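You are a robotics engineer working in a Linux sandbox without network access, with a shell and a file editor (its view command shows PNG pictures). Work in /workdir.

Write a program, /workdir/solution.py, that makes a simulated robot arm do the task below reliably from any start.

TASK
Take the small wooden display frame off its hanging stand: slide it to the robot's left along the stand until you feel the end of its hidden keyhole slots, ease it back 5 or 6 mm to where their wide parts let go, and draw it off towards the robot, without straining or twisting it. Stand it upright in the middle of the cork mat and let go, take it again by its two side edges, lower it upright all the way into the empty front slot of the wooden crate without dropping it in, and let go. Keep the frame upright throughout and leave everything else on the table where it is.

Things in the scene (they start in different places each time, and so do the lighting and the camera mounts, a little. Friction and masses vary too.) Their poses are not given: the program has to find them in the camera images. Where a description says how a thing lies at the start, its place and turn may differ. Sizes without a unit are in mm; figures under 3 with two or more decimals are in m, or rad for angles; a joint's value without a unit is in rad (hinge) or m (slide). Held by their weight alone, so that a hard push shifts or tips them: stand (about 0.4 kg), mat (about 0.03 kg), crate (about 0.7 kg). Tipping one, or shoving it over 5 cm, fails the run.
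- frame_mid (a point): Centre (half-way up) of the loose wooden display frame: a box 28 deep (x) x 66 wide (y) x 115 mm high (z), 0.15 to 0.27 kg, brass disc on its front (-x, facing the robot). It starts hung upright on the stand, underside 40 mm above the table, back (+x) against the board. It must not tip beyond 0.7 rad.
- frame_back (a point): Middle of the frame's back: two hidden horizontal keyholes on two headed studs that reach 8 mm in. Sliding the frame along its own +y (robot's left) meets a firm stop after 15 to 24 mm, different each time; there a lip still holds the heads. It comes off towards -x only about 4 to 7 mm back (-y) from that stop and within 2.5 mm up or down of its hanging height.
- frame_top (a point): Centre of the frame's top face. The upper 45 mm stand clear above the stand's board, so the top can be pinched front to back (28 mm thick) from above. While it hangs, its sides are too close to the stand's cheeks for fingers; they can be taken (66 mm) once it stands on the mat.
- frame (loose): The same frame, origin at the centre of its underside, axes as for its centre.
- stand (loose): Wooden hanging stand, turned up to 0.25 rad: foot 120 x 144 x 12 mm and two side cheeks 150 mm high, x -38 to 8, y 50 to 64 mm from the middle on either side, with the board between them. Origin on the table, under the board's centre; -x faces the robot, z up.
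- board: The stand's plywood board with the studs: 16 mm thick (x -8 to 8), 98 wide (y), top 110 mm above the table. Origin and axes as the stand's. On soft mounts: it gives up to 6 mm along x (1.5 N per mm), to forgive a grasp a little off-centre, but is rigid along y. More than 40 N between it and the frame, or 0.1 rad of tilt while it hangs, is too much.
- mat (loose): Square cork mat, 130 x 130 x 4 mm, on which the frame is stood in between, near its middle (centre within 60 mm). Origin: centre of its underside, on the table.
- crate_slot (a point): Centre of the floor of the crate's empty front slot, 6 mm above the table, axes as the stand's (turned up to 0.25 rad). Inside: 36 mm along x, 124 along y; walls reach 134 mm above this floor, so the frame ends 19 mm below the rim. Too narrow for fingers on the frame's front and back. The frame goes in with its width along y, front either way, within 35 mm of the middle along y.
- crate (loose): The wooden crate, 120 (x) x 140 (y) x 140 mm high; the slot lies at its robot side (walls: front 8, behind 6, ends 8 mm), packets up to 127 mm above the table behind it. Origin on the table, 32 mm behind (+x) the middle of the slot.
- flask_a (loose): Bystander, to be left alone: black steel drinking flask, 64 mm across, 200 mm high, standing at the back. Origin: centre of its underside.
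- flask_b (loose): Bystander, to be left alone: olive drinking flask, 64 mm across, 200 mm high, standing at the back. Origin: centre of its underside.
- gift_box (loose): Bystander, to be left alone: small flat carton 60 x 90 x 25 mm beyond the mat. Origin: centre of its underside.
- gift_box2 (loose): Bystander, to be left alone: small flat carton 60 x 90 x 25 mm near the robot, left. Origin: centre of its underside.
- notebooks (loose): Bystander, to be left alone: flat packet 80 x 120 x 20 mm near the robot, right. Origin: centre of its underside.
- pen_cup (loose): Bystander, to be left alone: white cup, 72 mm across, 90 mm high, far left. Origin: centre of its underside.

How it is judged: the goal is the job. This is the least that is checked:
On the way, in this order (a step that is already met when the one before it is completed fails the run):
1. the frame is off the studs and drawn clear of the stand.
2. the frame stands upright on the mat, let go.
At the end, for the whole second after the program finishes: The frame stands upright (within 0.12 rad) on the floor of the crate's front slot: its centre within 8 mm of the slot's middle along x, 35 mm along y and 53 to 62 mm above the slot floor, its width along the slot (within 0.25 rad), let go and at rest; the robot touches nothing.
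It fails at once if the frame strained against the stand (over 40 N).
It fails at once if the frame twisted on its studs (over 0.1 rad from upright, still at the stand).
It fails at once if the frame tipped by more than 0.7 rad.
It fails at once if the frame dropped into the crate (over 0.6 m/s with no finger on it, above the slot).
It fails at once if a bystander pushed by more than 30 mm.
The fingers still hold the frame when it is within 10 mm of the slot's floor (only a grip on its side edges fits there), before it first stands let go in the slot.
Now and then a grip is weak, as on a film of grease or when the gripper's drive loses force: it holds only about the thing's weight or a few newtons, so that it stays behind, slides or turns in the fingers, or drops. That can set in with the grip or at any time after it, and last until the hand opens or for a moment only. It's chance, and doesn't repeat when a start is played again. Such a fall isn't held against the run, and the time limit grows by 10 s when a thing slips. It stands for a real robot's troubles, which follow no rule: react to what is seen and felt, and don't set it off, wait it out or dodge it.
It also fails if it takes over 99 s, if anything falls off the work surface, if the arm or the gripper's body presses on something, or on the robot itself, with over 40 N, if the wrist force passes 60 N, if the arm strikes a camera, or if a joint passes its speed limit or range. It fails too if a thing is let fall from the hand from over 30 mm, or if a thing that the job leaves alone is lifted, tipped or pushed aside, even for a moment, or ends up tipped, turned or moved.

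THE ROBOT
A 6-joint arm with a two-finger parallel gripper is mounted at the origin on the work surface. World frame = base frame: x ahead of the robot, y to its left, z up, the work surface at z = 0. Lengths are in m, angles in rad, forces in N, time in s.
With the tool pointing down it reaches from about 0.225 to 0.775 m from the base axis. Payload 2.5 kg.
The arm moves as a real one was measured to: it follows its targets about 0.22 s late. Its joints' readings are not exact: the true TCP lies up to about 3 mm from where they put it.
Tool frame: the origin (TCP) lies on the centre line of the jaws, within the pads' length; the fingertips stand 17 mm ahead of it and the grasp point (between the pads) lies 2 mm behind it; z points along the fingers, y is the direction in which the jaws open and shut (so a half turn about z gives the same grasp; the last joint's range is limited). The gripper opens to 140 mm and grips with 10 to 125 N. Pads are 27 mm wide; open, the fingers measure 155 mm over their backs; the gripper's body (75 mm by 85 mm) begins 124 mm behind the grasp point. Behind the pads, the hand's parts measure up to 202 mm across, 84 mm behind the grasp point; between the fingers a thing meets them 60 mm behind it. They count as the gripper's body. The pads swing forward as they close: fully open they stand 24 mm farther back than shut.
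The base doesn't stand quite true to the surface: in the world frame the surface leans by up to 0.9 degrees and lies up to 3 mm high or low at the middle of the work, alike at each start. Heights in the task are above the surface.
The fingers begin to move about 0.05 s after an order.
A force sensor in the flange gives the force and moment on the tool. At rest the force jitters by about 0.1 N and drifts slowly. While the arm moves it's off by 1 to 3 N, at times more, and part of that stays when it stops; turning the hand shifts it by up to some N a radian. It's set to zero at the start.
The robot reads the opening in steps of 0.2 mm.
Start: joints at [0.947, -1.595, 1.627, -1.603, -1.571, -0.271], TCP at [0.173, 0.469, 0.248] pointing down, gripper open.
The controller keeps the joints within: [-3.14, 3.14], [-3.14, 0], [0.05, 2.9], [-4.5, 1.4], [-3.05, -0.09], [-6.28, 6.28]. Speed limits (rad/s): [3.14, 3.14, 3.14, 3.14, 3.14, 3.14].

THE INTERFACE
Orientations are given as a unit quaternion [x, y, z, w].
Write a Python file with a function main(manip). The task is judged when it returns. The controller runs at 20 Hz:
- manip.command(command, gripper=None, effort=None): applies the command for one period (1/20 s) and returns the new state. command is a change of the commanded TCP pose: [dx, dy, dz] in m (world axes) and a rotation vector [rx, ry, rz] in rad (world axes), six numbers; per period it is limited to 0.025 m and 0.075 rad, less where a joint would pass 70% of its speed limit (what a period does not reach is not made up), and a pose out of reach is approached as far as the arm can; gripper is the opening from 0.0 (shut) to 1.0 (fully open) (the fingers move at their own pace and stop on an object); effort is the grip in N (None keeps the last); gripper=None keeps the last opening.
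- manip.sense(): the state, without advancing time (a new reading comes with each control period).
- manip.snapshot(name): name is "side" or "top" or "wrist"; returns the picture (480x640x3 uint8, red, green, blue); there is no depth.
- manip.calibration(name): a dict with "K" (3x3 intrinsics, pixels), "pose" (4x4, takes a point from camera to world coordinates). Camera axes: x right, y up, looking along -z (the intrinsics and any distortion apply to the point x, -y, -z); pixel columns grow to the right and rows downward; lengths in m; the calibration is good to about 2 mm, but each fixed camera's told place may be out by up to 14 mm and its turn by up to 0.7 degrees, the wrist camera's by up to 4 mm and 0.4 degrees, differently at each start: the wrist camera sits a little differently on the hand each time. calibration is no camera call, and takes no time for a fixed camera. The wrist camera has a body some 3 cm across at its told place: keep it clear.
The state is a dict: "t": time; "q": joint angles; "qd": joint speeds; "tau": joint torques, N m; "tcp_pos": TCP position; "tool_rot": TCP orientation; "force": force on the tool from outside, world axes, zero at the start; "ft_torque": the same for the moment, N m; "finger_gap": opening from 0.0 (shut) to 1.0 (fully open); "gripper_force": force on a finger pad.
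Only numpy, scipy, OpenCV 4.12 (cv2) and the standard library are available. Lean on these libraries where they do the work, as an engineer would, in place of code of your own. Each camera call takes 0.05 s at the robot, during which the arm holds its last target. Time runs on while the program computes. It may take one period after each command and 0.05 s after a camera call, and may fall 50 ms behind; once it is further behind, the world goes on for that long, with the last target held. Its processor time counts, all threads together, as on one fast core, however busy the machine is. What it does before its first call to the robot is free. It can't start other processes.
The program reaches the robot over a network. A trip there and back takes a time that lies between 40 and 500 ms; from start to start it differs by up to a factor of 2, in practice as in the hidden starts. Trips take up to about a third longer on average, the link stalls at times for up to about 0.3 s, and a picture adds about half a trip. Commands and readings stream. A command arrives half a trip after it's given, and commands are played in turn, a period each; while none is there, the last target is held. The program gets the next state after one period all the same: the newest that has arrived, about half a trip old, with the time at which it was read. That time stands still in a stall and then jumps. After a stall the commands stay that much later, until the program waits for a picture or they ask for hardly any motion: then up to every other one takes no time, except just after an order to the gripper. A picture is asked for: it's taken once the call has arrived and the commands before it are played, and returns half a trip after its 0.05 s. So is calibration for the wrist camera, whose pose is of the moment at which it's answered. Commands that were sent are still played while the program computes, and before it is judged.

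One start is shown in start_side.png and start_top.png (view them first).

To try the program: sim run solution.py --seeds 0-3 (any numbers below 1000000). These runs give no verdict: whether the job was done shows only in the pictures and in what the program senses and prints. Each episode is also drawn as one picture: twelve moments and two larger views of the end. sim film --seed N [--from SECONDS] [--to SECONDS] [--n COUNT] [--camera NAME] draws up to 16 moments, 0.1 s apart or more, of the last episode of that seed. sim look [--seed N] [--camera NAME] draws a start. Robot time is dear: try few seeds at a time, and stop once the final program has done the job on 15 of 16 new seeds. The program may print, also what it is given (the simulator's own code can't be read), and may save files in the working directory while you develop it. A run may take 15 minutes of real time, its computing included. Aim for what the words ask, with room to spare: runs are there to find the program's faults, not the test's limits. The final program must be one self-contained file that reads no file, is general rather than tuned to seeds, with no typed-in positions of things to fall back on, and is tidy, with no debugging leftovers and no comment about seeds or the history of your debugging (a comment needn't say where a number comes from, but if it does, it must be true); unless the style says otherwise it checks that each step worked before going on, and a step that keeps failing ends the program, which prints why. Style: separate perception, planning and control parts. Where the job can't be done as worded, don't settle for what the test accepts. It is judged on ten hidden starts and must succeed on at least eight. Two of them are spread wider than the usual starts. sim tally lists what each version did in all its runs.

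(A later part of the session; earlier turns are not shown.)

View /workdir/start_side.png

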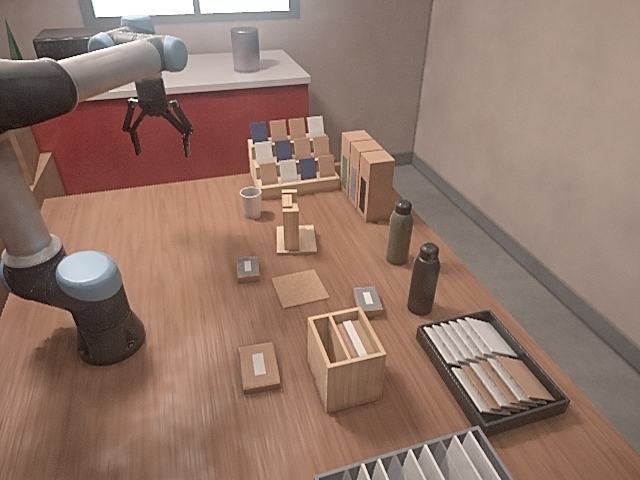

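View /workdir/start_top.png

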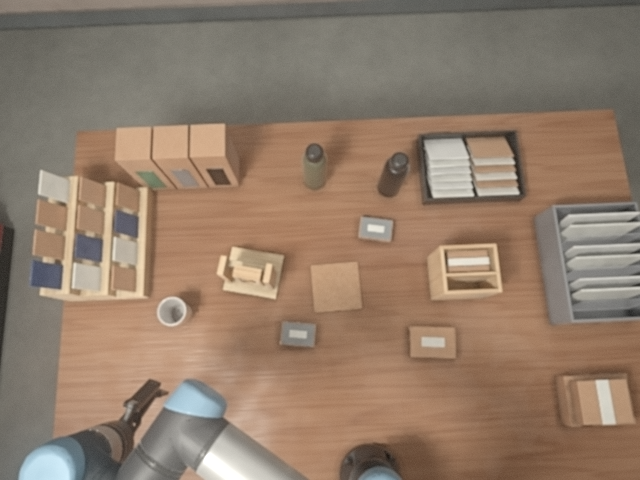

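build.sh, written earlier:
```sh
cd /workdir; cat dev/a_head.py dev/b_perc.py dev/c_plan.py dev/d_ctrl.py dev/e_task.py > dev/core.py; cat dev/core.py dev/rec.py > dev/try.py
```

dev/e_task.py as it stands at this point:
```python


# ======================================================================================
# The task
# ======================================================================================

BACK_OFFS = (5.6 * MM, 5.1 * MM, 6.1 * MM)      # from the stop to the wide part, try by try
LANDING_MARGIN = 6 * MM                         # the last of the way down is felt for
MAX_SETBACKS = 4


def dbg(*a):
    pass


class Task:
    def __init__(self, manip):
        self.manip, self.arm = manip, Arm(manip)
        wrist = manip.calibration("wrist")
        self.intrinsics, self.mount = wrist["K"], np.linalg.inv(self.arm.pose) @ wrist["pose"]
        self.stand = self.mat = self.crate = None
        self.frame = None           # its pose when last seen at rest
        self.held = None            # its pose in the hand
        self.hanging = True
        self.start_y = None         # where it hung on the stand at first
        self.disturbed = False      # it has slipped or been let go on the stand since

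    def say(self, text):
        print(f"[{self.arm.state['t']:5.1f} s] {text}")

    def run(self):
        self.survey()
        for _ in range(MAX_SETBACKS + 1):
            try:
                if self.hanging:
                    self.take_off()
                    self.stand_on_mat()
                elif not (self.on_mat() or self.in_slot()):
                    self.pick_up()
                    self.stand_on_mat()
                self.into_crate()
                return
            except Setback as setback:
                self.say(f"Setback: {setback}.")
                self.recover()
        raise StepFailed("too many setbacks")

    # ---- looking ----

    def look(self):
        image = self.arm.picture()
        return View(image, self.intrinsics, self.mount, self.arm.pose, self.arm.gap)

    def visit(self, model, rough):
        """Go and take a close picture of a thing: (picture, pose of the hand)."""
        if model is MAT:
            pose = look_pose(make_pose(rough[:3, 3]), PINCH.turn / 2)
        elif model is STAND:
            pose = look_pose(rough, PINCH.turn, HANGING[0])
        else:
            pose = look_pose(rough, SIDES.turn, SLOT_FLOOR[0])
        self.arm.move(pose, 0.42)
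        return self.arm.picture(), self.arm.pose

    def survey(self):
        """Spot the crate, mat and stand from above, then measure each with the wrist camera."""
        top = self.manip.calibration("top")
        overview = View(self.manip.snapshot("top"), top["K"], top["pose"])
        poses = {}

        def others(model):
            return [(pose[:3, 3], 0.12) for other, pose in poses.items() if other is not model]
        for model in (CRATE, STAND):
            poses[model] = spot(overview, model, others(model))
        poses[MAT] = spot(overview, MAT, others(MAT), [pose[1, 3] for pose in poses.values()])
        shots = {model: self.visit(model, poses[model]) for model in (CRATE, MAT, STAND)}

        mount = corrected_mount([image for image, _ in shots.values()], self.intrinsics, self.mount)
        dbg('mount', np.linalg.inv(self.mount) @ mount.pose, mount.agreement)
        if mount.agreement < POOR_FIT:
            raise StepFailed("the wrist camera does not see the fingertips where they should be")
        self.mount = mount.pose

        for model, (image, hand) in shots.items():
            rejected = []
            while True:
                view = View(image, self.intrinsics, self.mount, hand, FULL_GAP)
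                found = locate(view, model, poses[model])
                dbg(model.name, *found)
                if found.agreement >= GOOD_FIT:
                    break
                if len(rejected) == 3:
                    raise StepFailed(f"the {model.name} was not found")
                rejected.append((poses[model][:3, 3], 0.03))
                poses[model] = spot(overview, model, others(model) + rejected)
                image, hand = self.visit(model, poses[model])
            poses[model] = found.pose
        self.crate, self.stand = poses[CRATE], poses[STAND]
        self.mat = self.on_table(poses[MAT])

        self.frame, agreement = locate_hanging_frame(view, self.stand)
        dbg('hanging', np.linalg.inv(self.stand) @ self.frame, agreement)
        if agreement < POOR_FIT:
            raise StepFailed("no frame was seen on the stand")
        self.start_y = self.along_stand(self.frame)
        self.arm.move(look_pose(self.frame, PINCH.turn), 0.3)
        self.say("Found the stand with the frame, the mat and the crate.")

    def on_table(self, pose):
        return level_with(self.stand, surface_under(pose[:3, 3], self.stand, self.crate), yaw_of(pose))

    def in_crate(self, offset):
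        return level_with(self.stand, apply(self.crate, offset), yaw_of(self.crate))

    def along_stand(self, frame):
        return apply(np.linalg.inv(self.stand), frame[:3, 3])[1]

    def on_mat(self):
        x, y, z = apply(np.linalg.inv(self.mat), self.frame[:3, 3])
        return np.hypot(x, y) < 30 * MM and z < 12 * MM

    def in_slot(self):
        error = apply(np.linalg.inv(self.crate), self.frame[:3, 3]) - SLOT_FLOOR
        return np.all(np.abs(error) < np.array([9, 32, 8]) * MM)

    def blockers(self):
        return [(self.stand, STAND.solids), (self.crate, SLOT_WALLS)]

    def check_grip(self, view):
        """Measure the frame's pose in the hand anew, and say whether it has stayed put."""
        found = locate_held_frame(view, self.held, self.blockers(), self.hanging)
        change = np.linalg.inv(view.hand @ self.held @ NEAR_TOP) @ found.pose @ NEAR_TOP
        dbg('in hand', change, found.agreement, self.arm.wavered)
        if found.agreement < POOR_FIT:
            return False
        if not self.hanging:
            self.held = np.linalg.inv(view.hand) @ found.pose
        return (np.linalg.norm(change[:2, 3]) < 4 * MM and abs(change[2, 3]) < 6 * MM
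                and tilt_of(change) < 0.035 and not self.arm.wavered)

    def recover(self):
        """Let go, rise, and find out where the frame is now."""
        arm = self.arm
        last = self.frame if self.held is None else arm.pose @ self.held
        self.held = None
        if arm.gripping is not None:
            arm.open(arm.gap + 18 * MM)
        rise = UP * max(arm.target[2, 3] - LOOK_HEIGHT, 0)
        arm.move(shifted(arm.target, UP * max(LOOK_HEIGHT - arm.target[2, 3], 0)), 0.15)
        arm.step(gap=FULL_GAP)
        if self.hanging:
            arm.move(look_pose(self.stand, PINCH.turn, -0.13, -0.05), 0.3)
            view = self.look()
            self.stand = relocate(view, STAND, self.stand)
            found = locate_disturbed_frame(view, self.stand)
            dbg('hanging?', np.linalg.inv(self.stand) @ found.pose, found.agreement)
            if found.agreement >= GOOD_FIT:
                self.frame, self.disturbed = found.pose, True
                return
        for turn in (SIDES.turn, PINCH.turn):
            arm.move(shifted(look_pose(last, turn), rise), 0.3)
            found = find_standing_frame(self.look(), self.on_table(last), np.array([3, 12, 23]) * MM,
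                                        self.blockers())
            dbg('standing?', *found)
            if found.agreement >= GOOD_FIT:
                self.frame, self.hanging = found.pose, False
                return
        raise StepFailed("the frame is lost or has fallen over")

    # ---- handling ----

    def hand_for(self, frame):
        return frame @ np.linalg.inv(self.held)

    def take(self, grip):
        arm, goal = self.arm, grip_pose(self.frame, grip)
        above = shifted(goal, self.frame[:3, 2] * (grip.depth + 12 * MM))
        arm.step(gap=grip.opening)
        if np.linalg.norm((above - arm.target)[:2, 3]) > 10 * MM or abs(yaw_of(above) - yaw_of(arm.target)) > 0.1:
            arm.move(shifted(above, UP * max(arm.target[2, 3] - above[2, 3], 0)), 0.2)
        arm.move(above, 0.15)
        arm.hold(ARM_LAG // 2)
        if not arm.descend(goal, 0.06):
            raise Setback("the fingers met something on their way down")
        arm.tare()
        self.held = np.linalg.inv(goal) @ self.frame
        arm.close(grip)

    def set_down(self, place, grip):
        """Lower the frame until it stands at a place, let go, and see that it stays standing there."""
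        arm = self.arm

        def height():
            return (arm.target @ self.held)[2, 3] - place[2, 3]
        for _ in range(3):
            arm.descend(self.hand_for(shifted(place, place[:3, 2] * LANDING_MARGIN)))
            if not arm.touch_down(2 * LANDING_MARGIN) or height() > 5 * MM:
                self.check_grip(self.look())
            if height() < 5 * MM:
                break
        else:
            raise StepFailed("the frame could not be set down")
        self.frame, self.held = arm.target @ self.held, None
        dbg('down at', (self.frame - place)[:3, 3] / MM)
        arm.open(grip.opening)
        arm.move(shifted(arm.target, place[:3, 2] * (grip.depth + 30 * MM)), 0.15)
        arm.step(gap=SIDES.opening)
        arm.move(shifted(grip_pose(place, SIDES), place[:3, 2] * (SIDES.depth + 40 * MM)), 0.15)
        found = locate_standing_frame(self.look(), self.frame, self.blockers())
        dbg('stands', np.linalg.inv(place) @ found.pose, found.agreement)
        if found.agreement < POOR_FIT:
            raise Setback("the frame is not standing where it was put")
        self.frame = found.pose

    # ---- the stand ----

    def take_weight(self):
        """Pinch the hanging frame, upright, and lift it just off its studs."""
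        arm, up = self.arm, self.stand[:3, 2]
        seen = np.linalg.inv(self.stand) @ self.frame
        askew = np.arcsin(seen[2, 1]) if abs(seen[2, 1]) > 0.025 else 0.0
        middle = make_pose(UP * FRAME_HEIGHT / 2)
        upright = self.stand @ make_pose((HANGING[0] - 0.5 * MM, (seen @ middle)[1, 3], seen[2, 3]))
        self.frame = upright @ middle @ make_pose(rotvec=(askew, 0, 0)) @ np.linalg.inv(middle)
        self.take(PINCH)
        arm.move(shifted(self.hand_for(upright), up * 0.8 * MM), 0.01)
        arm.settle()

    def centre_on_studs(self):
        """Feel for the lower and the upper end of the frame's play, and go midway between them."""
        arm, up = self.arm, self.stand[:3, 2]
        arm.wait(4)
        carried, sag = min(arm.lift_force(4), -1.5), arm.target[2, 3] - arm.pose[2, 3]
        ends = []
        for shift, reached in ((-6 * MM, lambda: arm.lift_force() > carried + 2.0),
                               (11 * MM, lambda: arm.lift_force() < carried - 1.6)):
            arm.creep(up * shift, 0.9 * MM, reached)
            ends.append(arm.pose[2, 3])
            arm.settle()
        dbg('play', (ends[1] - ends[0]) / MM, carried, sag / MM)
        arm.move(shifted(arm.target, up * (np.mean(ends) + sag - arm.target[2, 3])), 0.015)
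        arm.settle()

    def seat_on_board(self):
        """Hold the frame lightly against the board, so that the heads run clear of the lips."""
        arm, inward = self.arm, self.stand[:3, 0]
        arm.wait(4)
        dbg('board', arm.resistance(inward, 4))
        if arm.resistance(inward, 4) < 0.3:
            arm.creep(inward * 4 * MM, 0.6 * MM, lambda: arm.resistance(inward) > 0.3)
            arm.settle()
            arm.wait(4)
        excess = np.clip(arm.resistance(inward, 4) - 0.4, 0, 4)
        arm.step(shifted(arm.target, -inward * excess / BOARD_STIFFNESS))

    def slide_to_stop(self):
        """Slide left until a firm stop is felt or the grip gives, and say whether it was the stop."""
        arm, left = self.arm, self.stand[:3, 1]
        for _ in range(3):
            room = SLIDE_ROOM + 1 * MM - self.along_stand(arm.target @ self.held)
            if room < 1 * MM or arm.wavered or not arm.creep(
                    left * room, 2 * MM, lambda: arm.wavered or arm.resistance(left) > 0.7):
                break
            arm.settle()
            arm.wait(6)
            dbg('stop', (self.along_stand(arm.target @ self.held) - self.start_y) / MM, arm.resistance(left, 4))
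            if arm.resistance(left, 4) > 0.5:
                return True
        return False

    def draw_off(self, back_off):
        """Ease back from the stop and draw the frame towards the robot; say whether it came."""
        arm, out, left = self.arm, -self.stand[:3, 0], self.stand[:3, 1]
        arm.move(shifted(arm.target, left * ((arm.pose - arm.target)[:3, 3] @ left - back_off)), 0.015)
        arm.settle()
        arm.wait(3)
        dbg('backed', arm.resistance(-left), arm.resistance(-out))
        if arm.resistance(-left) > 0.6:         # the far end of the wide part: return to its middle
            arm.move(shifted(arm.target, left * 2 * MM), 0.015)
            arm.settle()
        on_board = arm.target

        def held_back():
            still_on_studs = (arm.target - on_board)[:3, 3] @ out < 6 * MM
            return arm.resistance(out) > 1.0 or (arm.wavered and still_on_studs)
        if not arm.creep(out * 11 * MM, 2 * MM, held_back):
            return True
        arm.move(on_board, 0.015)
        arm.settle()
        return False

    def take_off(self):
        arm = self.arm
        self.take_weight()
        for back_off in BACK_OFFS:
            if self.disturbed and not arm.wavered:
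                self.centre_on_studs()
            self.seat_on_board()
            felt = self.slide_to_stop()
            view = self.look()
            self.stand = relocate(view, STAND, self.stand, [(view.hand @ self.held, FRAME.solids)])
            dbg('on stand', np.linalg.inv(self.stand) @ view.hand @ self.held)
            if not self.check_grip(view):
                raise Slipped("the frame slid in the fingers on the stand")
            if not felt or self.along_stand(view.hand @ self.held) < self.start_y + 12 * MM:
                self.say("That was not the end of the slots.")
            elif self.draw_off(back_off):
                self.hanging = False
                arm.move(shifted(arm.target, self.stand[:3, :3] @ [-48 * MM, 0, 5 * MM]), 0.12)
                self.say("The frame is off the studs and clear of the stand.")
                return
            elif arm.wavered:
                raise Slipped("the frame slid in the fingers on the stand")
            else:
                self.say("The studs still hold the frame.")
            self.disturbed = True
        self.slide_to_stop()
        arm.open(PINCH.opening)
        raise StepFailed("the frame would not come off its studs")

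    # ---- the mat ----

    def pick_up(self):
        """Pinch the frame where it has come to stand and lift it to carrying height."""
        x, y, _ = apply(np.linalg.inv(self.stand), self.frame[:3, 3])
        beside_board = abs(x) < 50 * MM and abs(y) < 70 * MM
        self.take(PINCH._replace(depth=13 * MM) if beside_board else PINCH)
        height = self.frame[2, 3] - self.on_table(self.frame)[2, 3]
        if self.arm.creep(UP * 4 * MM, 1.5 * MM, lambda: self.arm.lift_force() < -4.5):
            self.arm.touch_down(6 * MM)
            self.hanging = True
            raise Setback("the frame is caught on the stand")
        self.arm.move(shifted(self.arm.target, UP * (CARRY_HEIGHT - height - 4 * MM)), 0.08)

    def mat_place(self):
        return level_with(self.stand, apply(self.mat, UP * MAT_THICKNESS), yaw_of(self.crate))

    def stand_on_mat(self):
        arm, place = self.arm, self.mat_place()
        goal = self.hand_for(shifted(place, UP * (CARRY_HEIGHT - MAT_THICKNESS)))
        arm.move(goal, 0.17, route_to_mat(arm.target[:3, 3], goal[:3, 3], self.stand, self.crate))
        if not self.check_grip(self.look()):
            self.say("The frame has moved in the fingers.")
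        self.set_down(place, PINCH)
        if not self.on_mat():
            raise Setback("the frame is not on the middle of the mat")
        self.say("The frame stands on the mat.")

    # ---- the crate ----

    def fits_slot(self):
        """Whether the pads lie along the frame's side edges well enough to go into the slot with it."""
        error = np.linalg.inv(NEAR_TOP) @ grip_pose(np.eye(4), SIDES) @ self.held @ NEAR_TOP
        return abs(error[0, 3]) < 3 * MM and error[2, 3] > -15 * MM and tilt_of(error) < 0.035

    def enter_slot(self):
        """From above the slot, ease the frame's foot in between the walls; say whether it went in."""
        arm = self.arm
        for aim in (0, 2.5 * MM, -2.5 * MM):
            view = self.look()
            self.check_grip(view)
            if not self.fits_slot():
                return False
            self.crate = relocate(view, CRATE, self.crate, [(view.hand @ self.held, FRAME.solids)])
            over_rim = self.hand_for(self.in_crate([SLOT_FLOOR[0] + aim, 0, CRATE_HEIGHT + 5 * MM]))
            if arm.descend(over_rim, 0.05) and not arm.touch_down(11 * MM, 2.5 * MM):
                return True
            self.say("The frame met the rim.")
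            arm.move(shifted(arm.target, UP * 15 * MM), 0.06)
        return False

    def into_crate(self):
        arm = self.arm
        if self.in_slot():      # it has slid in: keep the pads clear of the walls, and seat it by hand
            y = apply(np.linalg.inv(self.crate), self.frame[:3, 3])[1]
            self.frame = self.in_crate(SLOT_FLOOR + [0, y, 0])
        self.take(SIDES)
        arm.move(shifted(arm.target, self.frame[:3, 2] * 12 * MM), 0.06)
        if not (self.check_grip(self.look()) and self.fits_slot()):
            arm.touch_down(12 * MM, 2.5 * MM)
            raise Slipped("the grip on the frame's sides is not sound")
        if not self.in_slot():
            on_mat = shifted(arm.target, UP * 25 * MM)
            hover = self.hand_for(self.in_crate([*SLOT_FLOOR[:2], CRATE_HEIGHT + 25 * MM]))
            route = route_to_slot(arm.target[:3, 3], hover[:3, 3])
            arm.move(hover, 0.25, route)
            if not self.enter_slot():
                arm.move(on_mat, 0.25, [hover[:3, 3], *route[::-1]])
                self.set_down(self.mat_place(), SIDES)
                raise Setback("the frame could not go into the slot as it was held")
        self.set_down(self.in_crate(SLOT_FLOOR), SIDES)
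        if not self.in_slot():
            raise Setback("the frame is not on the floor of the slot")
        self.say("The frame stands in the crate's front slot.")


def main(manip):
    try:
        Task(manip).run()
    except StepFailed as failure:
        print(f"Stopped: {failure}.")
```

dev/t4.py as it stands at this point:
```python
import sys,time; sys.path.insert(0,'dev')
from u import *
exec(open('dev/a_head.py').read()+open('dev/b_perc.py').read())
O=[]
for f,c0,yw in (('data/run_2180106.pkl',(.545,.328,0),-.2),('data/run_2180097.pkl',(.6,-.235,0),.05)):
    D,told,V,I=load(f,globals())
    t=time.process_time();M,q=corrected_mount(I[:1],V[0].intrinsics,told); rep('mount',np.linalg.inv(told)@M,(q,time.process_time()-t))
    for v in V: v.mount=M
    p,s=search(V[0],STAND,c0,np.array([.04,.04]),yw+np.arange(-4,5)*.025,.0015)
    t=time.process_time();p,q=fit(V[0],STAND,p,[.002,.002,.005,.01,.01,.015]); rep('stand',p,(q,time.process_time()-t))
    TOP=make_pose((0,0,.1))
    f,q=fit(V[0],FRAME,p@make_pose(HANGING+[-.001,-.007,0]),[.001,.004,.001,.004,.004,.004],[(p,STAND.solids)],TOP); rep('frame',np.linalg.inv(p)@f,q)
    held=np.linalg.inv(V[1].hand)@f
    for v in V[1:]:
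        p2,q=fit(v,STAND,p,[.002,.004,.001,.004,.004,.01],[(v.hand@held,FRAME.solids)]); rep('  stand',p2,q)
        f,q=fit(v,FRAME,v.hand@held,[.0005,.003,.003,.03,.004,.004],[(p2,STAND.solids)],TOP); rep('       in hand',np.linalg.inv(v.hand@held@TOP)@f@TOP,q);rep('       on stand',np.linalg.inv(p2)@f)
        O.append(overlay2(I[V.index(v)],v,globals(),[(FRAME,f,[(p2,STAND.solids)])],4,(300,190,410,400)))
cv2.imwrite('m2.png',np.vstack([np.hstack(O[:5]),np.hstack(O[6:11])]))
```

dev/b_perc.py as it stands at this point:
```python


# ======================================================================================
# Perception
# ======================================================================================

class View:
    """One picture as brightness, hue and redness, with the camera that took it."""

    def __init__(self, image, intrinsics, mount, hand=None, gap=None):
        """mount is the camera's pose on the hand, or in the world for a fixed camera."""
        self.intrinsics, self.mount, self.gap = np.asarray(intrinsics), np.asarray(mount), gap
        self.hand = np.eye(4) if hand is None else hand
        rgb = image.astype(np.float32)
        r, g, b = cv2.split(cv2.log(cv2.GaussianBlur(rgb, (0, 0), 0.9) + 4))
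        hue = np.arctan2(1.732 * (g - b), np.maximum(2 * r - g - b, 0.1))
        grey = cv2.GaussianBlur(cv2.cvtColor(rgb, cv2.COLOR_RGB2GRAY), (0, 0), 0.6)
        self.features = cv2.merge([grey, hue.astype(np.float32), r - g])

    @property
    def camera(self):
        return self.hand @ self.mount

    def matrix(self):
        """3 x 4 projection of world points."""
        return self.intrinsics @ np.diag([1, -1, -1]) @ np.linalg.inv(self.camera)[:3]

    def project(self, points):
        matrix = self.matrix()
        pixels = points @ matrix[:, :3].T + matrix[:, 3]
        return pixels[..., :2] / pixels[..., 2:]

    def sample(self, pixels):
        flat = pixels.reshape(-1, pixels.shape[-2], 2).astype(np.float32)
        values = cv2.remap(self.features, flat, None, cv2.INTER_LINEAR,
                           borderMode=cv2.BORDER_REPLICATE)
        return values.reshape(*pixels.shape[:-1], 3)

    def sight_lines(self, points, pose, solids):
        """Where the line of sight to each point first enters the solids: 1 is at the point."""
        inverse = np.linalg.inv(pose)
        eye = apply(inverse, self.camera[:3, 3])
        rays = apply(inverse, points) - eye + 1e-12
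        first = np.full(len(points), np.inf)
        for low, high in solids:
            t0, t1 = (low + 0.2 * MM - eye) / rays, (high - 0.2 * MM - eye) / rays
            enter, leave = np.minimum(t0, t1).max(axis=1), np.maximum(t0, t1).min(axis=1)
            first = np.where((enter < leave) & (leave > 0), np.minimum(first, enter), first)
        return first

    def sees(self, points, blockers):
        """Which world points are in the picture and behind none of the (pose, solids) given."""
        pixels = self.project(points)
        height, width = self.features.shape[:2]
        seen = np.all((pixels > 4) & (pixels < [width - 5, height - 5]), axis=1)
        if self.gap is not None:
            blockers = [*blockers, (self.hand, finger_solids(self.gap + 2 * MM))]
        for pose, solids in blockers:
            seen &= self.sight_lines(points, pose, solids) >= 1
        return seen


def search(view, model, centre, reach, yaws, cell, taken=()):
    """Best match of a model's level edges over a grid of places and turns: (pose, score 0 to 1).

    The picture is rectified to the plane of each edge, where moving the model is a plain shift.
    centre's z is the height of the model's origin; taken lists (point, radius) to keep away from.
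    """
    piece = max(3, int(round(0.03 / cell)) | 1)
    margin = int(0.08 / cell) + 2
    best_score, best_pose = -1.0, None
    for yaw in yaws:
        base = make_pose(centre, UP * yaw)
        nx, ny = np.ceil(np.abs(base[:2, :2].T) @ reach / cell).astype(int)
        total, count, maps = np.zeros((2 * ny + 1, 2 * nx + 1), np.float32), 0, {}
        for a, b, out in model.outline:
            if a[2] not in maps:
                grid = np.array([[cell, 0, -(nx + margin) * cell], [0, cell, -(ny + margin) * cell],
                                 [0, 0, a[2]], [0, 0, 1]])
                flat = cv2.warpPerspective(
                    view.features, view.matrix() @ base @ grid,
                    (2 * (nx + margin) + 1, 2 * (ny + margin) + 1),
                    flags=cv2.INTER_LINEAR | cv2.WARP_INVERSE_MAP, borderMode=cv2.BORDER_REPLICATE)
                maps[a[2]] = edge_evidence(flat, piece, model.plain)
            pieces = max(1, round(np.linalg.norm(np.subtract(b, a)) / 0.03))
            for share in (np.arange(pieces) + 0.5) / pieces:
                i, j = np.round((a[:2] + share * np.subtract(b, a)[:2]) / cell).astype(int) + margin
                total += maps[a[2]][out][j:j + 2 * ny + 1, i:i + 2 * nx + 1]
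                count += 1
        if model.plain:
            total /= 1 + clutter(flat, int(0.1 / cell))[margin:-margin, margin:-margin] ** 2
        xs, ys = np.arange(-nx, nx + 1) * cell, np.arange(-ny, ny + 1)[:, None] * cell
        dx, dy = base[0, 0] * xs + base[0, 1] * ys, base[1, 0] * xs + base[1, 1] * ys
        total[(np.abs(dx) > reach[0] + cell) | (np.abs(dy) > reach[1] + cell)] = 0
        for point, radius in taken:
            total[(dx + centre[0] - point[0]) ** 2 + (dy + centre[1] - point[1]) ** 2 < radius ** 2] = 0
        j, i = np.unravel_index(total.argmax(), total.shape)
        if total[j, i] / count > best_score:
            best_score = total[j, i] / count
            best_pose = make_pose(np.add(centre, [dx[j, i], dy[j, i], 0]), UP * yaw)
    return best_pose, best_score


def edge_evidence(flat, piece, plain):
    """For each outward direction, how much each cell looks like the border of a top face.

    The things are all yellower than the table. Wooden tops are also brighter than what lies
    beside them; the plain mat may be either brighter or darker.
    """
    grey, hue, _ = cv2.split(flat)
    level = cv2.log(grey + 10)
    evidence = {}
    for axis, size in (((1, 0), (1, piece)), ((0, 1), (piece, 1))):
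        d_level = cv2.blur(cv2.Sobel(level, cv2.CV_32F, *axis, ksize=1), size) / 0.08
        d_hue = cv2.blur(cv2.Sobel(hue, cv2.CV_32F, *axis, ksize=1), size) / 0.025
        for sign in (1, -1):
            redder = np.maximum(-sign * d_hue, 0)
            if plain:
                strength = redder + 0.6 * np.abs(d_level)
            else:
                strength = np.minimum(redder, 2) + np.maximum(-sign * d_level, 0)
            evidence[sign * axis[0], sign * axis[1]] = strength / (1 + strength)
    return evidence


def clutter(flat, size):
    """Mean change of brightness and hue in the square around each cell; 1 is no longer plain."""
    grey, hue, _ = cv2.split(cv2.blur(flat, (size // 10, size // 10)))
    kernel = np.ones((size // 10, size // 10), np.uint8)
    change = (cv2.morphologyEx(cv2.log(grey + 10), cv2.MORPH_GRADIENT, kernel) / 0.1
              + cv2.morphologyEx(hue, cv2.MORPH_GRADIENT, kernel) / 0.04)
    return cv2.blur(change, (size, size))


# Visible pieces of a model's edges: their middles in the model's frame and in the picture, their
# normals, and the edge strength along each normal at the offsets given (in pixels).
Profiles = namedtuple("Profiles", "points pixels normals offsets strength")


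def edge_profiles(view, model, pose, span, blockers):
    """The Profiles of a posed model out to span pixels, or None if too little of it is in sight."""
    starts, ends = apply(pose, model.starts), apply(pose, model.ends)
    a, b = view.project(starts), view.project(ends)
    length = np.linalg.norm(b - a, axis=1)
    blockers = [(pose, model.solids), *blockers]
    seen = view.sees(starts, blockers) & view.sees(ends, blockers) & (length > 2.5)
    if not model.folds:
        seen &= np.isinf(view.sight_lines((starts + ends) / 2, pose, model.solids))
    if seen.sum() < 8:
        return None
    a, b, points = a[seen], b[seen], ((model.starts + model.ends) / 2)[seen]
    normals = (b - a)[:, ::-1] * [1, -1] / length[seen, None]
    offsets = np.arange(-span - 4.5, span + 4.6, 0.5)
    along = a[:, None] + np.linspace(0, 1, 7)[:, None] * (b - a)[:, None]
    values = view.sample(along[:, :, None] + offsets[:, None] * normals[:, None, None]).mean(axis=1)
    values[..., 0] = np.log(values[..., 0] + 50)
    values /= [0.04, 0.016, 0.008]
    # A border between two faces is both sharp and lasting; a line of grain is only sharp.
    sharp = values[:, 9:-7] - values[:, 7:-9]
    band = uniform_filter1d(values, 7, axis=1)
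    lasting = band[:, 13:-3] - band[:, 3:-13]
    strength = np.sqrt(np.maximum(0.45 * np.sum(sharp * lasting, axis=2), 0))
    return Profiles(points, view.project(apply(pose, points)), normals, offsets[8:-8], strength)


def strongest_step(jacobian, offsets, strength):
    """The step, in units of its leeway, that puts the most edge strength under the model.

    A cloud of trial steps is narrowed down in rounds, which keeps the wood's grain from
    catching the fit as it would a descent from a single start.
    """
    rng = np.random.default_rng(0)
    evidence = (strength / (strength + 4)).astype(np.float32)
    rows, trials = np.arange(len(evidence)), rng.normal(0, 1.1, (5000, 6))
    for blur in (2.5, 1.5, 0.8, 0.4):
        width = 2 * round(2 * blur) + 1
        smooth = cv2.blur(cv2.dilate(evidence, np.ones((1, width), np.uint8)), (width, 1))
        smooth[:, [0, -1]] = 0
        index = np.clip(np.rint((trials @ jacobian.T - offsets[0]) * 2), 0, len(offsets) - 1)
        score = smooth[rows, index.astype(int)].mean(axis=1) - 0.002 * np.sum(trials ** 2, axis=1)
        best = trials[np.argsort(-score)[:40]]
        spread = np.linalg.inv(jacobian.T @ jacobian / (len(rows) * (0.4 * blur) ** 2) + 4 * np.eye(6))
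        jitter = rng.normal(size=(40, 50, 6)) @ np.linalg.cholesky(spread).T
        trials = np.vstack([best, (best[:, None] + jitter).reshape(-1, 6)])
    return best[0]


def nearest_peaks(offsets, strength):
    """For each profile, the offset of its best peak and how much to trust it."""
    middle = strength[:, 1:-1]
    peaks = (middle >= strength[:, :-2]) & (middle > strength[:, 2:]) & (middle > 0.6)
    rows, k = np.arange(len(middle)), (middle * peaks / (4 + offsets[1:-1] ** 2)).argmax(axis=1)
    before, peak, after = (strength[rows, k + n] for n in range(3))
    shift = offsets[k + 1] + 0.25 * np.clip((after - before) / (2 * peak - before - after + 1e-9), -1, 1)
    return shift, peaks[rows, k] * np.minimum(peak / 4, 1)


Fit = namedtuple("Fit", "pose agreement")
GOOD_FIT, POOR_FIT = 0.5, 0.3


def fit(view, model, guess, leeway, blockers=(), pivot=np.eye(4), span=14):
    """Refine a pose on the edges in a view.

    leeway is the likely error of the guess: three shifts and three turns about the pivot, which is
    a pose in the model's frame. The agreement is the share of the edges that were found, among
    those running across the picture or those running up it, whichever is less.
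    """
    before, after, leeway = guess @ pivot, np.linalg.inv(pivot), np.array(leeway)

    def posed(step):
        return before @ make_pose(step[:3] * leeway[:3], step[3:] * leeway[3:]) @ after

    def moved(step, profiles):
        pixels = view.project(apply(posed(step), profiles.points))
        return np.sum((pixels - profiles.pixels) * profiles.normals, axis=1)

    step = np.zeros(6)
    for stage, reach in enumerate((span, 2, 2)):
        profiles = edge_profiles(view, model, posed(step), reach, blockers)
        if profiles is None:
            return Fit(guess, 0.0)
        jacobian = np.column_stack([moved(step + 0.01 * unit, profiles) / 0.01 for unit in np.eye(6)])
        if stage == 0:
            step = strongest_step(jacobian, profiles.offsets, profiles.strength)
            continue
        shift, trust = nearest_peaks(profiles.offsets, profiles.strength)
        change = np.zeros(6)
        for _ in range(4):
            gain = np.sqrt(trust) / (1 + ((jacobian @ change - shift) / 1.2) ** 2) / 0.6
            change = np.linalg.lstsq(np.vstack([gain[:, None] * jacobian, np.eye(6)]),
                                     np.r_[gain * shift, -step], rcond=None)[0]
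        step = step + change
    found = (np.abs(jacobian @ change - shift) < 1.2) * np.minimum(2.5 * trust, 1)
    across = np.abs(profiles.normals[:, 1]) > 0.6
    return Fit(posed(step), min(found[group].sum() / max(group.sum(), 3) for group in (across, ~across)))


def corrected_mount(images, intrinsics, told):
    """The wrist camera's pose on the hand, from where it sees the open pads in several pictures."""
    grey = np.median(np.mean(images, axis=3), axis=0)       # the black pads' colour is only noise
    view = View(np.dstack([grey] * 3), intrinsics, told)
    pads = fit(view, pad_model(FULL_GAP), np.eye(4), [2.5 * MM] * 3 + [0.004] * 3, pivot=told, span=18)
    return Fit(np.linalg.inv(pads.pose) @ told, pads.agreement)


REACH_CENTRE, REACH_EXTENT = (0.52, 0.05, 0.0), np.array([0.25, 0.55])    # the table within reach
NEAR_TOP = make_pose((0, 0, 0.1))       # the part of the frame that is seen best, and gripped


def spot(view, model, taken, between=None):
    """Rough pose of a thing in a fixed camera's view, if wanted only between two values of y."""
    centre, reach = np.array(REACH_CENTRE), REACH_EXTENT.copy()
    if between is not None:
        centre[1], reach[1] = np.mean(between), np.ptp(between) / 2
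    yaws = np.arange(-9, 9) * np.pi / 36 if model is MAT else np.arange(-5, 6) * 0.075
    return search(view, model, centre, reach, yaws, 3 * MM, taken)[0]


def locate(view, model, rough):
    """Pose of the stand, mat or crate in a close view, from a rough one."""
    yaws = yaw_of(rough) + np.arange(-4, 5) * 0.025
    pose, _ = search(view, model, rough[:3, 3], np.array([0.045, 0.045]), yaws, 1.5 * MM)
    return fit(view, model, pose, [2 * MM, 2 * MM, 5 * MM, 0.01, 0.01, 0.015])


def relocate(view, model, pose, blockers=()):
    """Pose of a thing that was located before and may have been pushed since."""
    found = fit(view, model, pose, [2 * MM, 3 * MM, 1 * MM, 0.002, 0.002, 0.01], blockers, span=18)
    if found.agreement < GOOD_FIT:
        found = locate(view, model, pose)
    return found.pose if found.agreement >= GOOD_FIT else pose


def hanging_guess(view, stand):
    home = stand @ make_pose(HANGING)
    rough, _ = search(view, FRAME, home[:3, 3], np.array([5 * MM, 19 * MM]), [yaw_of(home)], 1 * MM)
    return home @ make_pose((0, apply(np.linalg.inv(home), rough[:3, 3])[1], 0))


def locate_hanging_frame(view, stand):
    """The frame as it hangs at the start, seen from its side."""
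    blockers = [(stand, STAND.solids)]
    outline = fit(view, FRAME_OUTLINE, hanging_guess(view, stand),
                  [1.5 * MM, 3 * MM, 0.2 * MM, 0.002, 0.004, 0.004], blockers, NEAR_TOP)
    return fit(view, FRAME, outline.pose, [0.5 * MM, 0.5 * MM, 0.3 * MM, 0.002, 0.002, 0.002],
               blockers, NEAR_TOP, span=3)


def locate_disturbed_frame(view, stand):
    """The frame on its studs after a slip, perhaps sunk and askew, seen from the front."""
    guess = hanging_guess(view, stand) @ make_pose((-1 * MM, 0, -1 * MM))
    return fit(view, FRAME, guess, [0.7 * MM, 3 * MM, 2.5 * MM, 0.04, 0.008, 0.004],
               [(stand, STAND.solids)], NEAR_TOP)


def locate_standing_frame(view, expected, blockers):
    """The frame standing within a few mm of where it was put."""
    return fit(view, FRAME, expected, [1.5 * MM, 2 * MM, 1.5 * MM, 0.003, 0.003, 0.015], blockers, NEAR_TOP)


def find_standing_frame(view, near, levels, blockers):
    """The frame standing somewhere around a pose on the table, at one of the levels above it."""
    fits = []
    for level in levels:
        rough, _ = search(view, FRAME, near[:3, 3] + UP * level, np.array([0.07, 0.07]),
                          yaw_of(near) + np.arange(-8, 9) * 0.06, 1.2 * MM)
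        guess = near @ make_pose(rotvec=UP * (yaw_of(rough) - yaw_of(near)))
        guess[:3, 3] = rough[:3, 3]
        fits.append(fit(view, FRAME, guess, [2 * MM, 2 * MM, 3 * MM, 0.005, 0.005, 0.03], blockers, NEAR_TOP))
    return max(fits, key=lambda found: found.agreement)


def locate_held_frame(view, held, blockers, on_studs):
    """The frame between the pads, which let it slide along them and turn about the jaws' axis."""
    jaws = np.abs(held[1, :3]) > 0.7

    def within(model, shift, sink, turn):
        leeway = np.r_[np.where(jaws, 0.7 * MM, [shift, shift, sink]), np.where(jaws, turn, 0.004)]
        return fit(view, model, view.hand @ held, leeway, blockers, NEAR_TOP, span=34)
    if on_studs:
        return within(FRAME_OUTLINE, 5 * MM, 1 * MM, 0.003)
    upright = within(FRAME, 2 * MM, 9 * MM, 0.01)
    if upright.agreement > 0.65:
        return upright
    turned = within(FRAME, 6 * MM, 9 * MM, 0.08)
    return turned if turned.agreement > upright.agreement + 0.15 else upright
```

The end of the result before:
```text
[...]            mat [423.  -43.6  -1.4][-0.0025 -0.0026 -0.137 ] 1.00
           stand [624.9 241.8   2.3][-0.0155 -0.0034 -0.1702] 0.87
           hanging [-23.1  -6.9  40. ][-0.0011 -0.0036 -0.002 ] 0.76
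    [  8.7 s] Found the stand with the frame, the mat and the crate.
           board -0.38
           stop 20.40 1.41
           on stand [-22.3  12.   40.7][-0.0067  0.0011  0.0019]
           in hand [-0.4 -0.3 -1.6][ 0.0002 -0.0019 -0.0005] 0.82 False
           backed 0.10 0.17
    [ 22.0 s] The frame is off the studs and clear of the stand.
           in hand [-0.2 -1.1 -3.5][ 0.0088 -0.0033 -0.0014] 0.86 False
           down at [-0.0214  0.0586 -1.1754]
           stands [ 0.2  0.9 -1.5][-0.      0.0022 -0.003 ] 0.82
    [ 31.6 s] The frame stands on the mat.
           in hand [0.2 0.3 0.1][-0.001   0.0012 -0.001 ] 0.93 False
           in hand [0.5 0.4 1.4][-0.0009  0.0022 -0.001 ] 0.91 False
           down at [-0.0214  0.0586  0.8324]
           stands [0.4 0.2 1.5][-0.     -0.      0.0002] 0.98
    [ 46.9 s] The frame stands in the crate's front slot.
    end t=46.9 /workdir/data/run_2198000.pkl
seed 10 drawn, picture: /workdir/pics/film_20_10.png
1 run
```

```bash
cd /workdir; python3 - <<'E'
s=open('dev/e_task.py').read()
a='''sag - arm.target[2, 3])), 0.015)
        arm.settle()
'''
assert a in s
s=s.replace(a,a+'''        on_stand = np.linalg.inv(self.stand) @ arm.pose @ self.held
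        on_stand[2, 3] = HANGING[2]
        self.held = np.linalg.inv(arm.pose) @ self.stand @ on_stand
''')
open('dev/e_task.py','w').write(s)
E
sh dev/build.sh
cp dev/try.py dev/f2.py; echo "FAULTS=[dict(grip=1,when=lambda d,t:np.hypot(*d[:2])>.16,n=4),dict(grip=3,when=lambda d,t:np.hypot(*d[:2])>.1 and d[2]<.06,n=5)]" >> dev/f2.py
cp dev/try.py dev/f3.py; echo "FAULTS=[dict(grip=1,when=lambda d,t:d[0]<-.014,n=4),dict(grip=3,when=lambda d,t:np.hypot(*d[:2])>.06,n=4)]" >> dev/f3.py
sim run dev/f2.py --seeds 18; sim run dev/f3.py --seeds 19
```

```text
seed 18: ran (19.44 s, 1.26 s of it while the program computed)
  peaks (forces smoothed over 0.04 s; joint_speed as a share of its limit): {'wrist_N': 1.51, 'joint_speed': 0.67}
  printed:
           mount [-1.   3.1 -1.7][0.0009 0.0018 0.0036] 0.88
           crate [500.7 241.1  -0.3][-0.0059  0.      0.0435] 0.95
           mat [485.4  -9.   -3.4][ 0.0015 -0.0029 -0.0434] 0.00
           mat [514.4 411.7   8.6][ 0.0008  0.002  -0.0007] 0.00
           mat [709.5 504.8   4.1][0.0004 0.0004 0.0121] 0.00
           mat [ 642.9 -454.    -6.8][ 0.0006  0.0002 -0.1899] 0.13
    Stopped: the mat was not found.
    end t=18.1 /workdir/data/run_2198555.pkl
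seed 18 drawn, picture: /workdir/pics/film_21_18.png
1 run
seed 19: ran (27.37 s, 1.18 s of it while the program computed)
  peaks (forces smoothed over 0.04 s; joint_speed as a share of its limit): {'wrist_N': 3.01, 'joint_speed': 0.47}
  printed:
           mount [1.3 1.  0.7][-0.      0.0002  0.0048] 1.00
           crate [474.5 217.1   0.3][-0.0049 -0.0038  0.0252] 0.95
           mat [508.7  15.6  -3.3][-0.0045 -0.0048 -0.2939] 1.00
           stand [ 466.8 -377.8    7.3][-0.0027  0.     -0.2119] 1.00
           hanging [-24.   -5.2  40.1][-0.0011 -0.0003  0.0024] 1.00
    [  7.8 s] Found the stand with the frame, the mat and the crate.
           board 0.20
           stop 19.18 1.58
           on stand [-22.5  12.3  41.2][-0.0013  0.001   0.0025]
           in hand [-0.1 -0.5 -0.5][-0.0001 -0.0042 -0.0016] 1.00 False
           backed 0.07 0.27
       INJECT 19.7
    [ 19.9 s] The frame is off the studs and clear of the stand.
    [ 20.1 s] Setback: the frame left the fingers.
           standing? [ 444.4 -334.8    7.9][-0.0017 -0.0005 -0.0767] 0.30
           standing? [ 465.1 -379.5   31.8][-0.0026 -0.0002 -0.2693] 0.27
    Stopped: the frame is lost or has fallen over.
    end t=26.0 /workdir/data/run_2198982.pkl
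seed 19 drawn, picture: /workdir/pics/film_22_19.png
1 run
```

```bash
cd /workdir; python3 - <<'E'
import pickle,cv2,numpy as np
A=[p[1] for p in pickle.load(open('data/run_2198555.pkl','rb'))['pics']]
B=[p[1] for p in pickle.load(open('data/run_2198982.pkl','rb'))['pics']]
cv2.imwrite('m.png',np.vstack([np.hstack([A[2],A[1],A[3]]),np.hstack([B[3],B[-2],B[-1]])])[...,::-1])
E
sim film --seed 19 --from 19.5 --to 21.5 --n 12 --camera side
```

View /workdir/m.png

```text
picture: /workdir/pics/part_3_19.png
```

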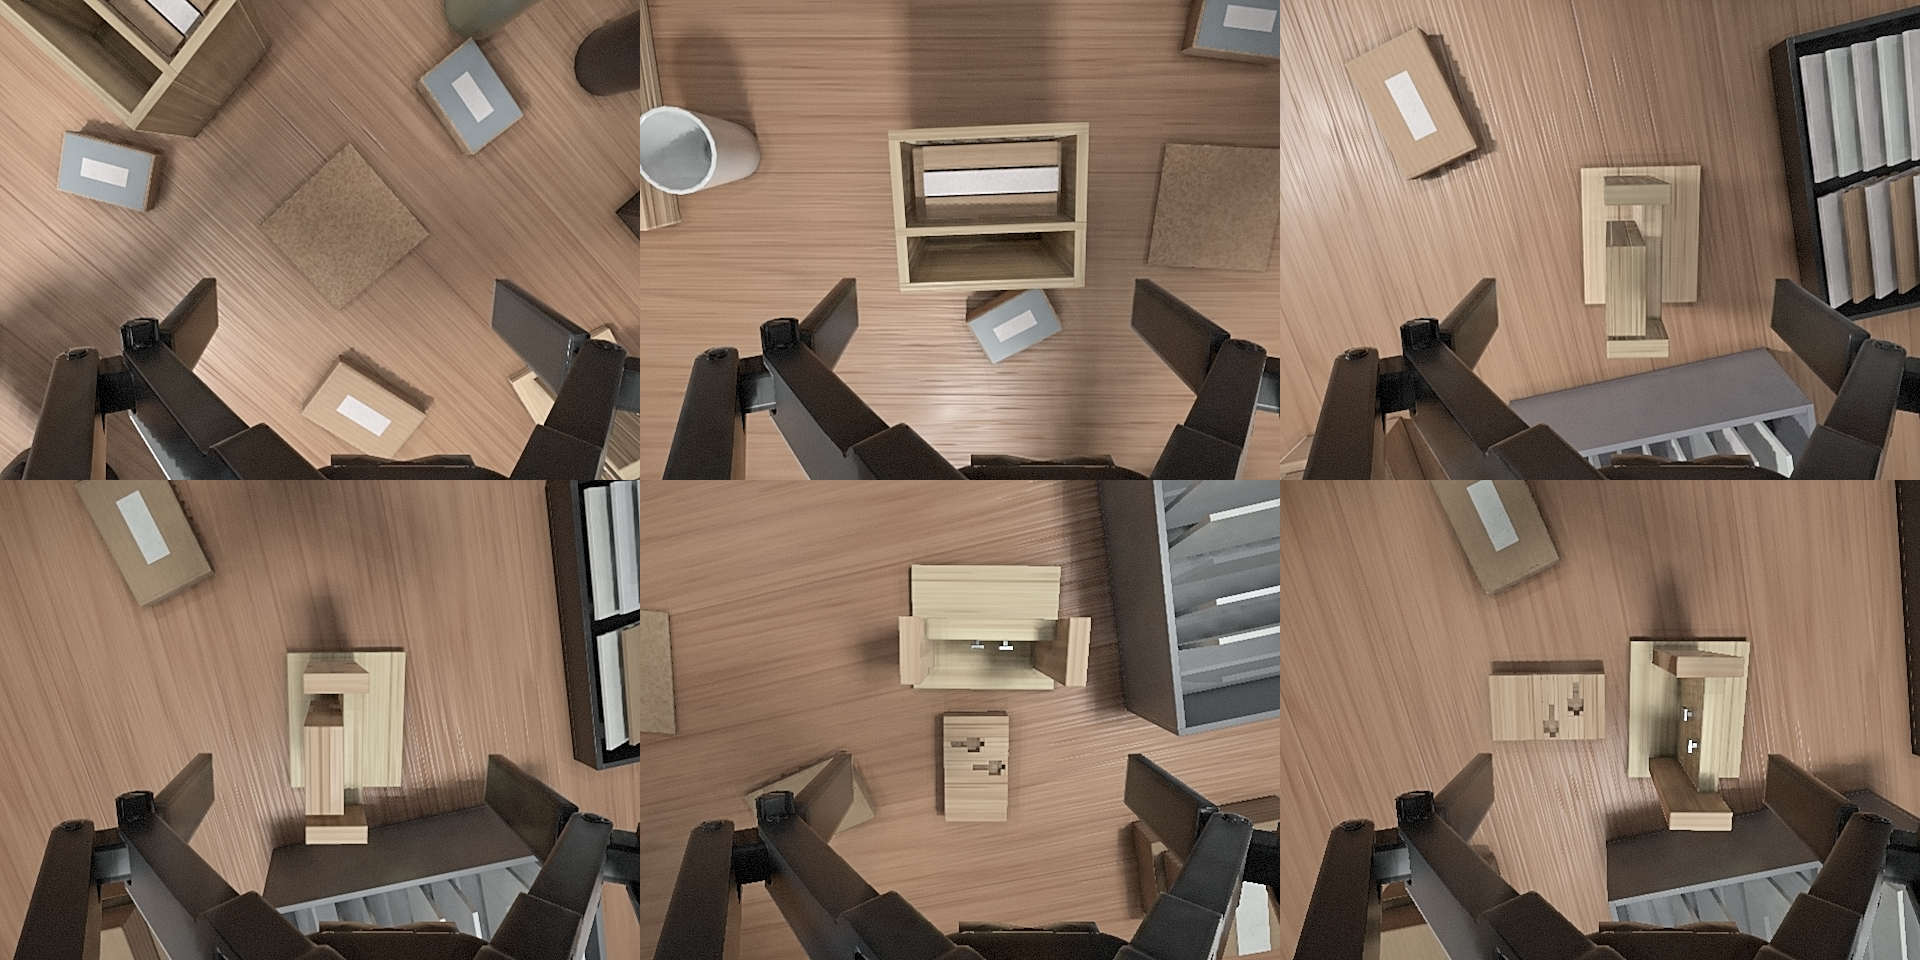

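```bash
cd /workdir; python3 - <<'E'
s=open('dev/b_perc.py').read()
a=s.index("    across = np.abs");b=s.index("def corrected_mount")
s=s[:a]+'''    groups = np.abs(profiles.normals.T) > 0.6
    return Fit(posed(step), min(found[group].sum() / max(group.sum(), 3) for group in groups))


'''+s[b:]
open('dev/b_perc.py','w').write(s)
E
sh dev/build.sh
cp dev/try.py dev/f2.py; echo "FAULTS=[dict(grip=1,when=lambda d,t:np.hypot(*d[:2])>.16,n=4),dict(grip=3,when=lambda d,t:np.hypot(*d[:2])>.1 and d[2]<.06,n=5)]" >> dev/f2.py
cp dev/try.py dev/f3.py; echo "FAULTS=[dict(grip=2,when=lambda d,t:np.hypot(*d[:2])>.06,n=4)]" >> dev/f3.py
sim run dev/f2.py --seeds 18; sim run dev/f3.py --seeds 20
```

```text
seed 18: ran (63.08 s, 2.18 s of it while the program computed)
  peaks (forces smoothed over 0.04 s; joint_speed as a share of its limit): {'wrist_N': 2.01, 'joint_speed': 0.52}
  printed:
           mount [-1.   3.1 -1.7][0.0007 0.0018 0.0033] 1.00
           crate [500.3 241.4  -0.2][-0.0058 -0.      0.0448] 0.94
           mat [485.4  -9.   -3.3][ 0.0017 -0.0031 -0.0436] 0.95
           stand [ 540.6 -350.4    6.4][-0.0082 -0.0005 -0.2013] 1.00
           hanging [-23.1 -11.   40. ][-0.0017 -0.004  -0.0041] 0.97
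    [  7.9 s] Found the stand with the frame, the mat and the crate.
           board -0.12
           stop 24.88 1.38
           on stand [-22.   11.8  39.5][-0.0012  0.0003  0.0032]
           in hand [ 0.1 -0.2 -0.8][-0.0002 -0.0093  0.0026] 0.33 False
           backed 0.06 0.18
    [ 21.3 s] The frame is off the studs and clear of the stand.
       INJECT 22.5833
    [ 23.0 s] Setback: the frame left the fingers.
           standing? [ 467.5 -133.2   28.9][-0.0073  0.0007 -0.0567] 0.50
    [ 31.3 s] Setback: the fingers closed to 0 mm, not on the frame.
           standing? [ 444.9 -130.5   29. ][-0.0072 -0.0011 -0.0386] 0.50
    [ 39.7 s] Setback: the fingers closed to 0 mm, not on the frame.
           standing? [ 461.  -147.5   27.9][-0.0074  0.001  -0.0534] 0.49
           standing? [ 373.6 -131.3   13.6][-0.0074 -0.0004 -0.0674] 0.64
    [ 49.7 s] Setback: the fingers closed to 0 mm, not on the frame.
           standing? [ 380.9 -143.3   21.4][-0.0076 -0.0009 -0.0767] 0.62
    [ 58.2 s] Setback: the fingers closed to 0 mm, not on the frame.
           standing? [ 404.  -147.     4.3][-0.0071 -0.002  -0.0942] 0.68
    Stopped: too many setbacks.
    end t=61.7 /workdir/data/run_2200218.pkl
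seed 18 drawn, picture: /workdir/pics/film_23_18.png
1 run
seed 20: ran (73.98 s, 1.82 s of it while the program computed)
  peaks (forces smoothed over 0.04 s; joint_speed as a share of its limit): {'wrist_N': 14.54, 'joint_speed': 0.46}
  printed:
           mount [-0.6  0.9 -1. ][-0.0002  0.0004 -0.0021] 1.00
           crate [518.  308.   -0.7][-0.0021  0.0026  0.2487] 0.97
           mat [577.5 -99.5  -1. ][-0.0001 -0.0004  0.1067] 1.00
           stand [ 528.2 -302.     6.9][-0.015  -0.      0.0207] 0.95
           hanging [-22.6  -8.2  39.9][-0.0012 -0.0035 -0.0015] 0.95
    [  7.5 s] Found the stand with the frame, the mat and the crate.
           board -0.11
           stop 21.88 1.75
           on stand [-22.6  11.1  40.7][-0.0025 -0.0009  0.0032]
           in hand [-0.   0.1 -1.3][-0.0002 -0.0131  0.0036] 0.67 False
           backed 0.11 0.33
    [ 21.2 s] The frame is off the studs and clear of the stand.
           in hand [-0.3  0.6 -0.9][-0.0024 -0.0056  0.0027] 0.80 False
           down at [ 0.0063  0.0763 -0.2144]
           stands [-0.3  0.3 -1.5][0.     0.0026 0.0037] 0.88
    [ 30.4 s] The frame stands on the mat.
           in hand [ 0.3  0.  -0.1][ 0.0021 -0.001   0.0009] 0.96 False
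       INJECT 35.6833
    [ 36.1 s] Setback: the frame left the fingers.
           standing? [ 508.3 -119.7   31.9][-0.0142  0.0051  0.0698] 0.58
    [ 42.9 s] Setback: the fingers closed to 0 mm, not on the frame.
           standing? [ 517.4 -142.2   27.9][-0.0156 -0.0041  0.0751] 0.54
    [ 51.5 s] Setback: the fingers closed to 0 mm, not on the frame.
           standing? [ 526.1 -147.6   27.5][-0.0131  0.0139  0.0754] 0.75
    [ 60.1 s] Setback: the fingers closed to 0 mm, not on the frame.
           standing? [ 526.1 -176.     9.7][-0.0126  0.021   0.0613] 0.55
    [ 68.8 s] Setback: the fingers closed to 0 mm, not on the frame.
           standing? [ 512.8 -192.2   32.6][-0.0124  0.0083  0.0679] 0.62
    Stopped: too many setbacks.
    end t=72.6 /workdir/data/run_2201308.pkl
seed 20 drawn, picture: /workdir/pics/film_24_20.png
1 run
```

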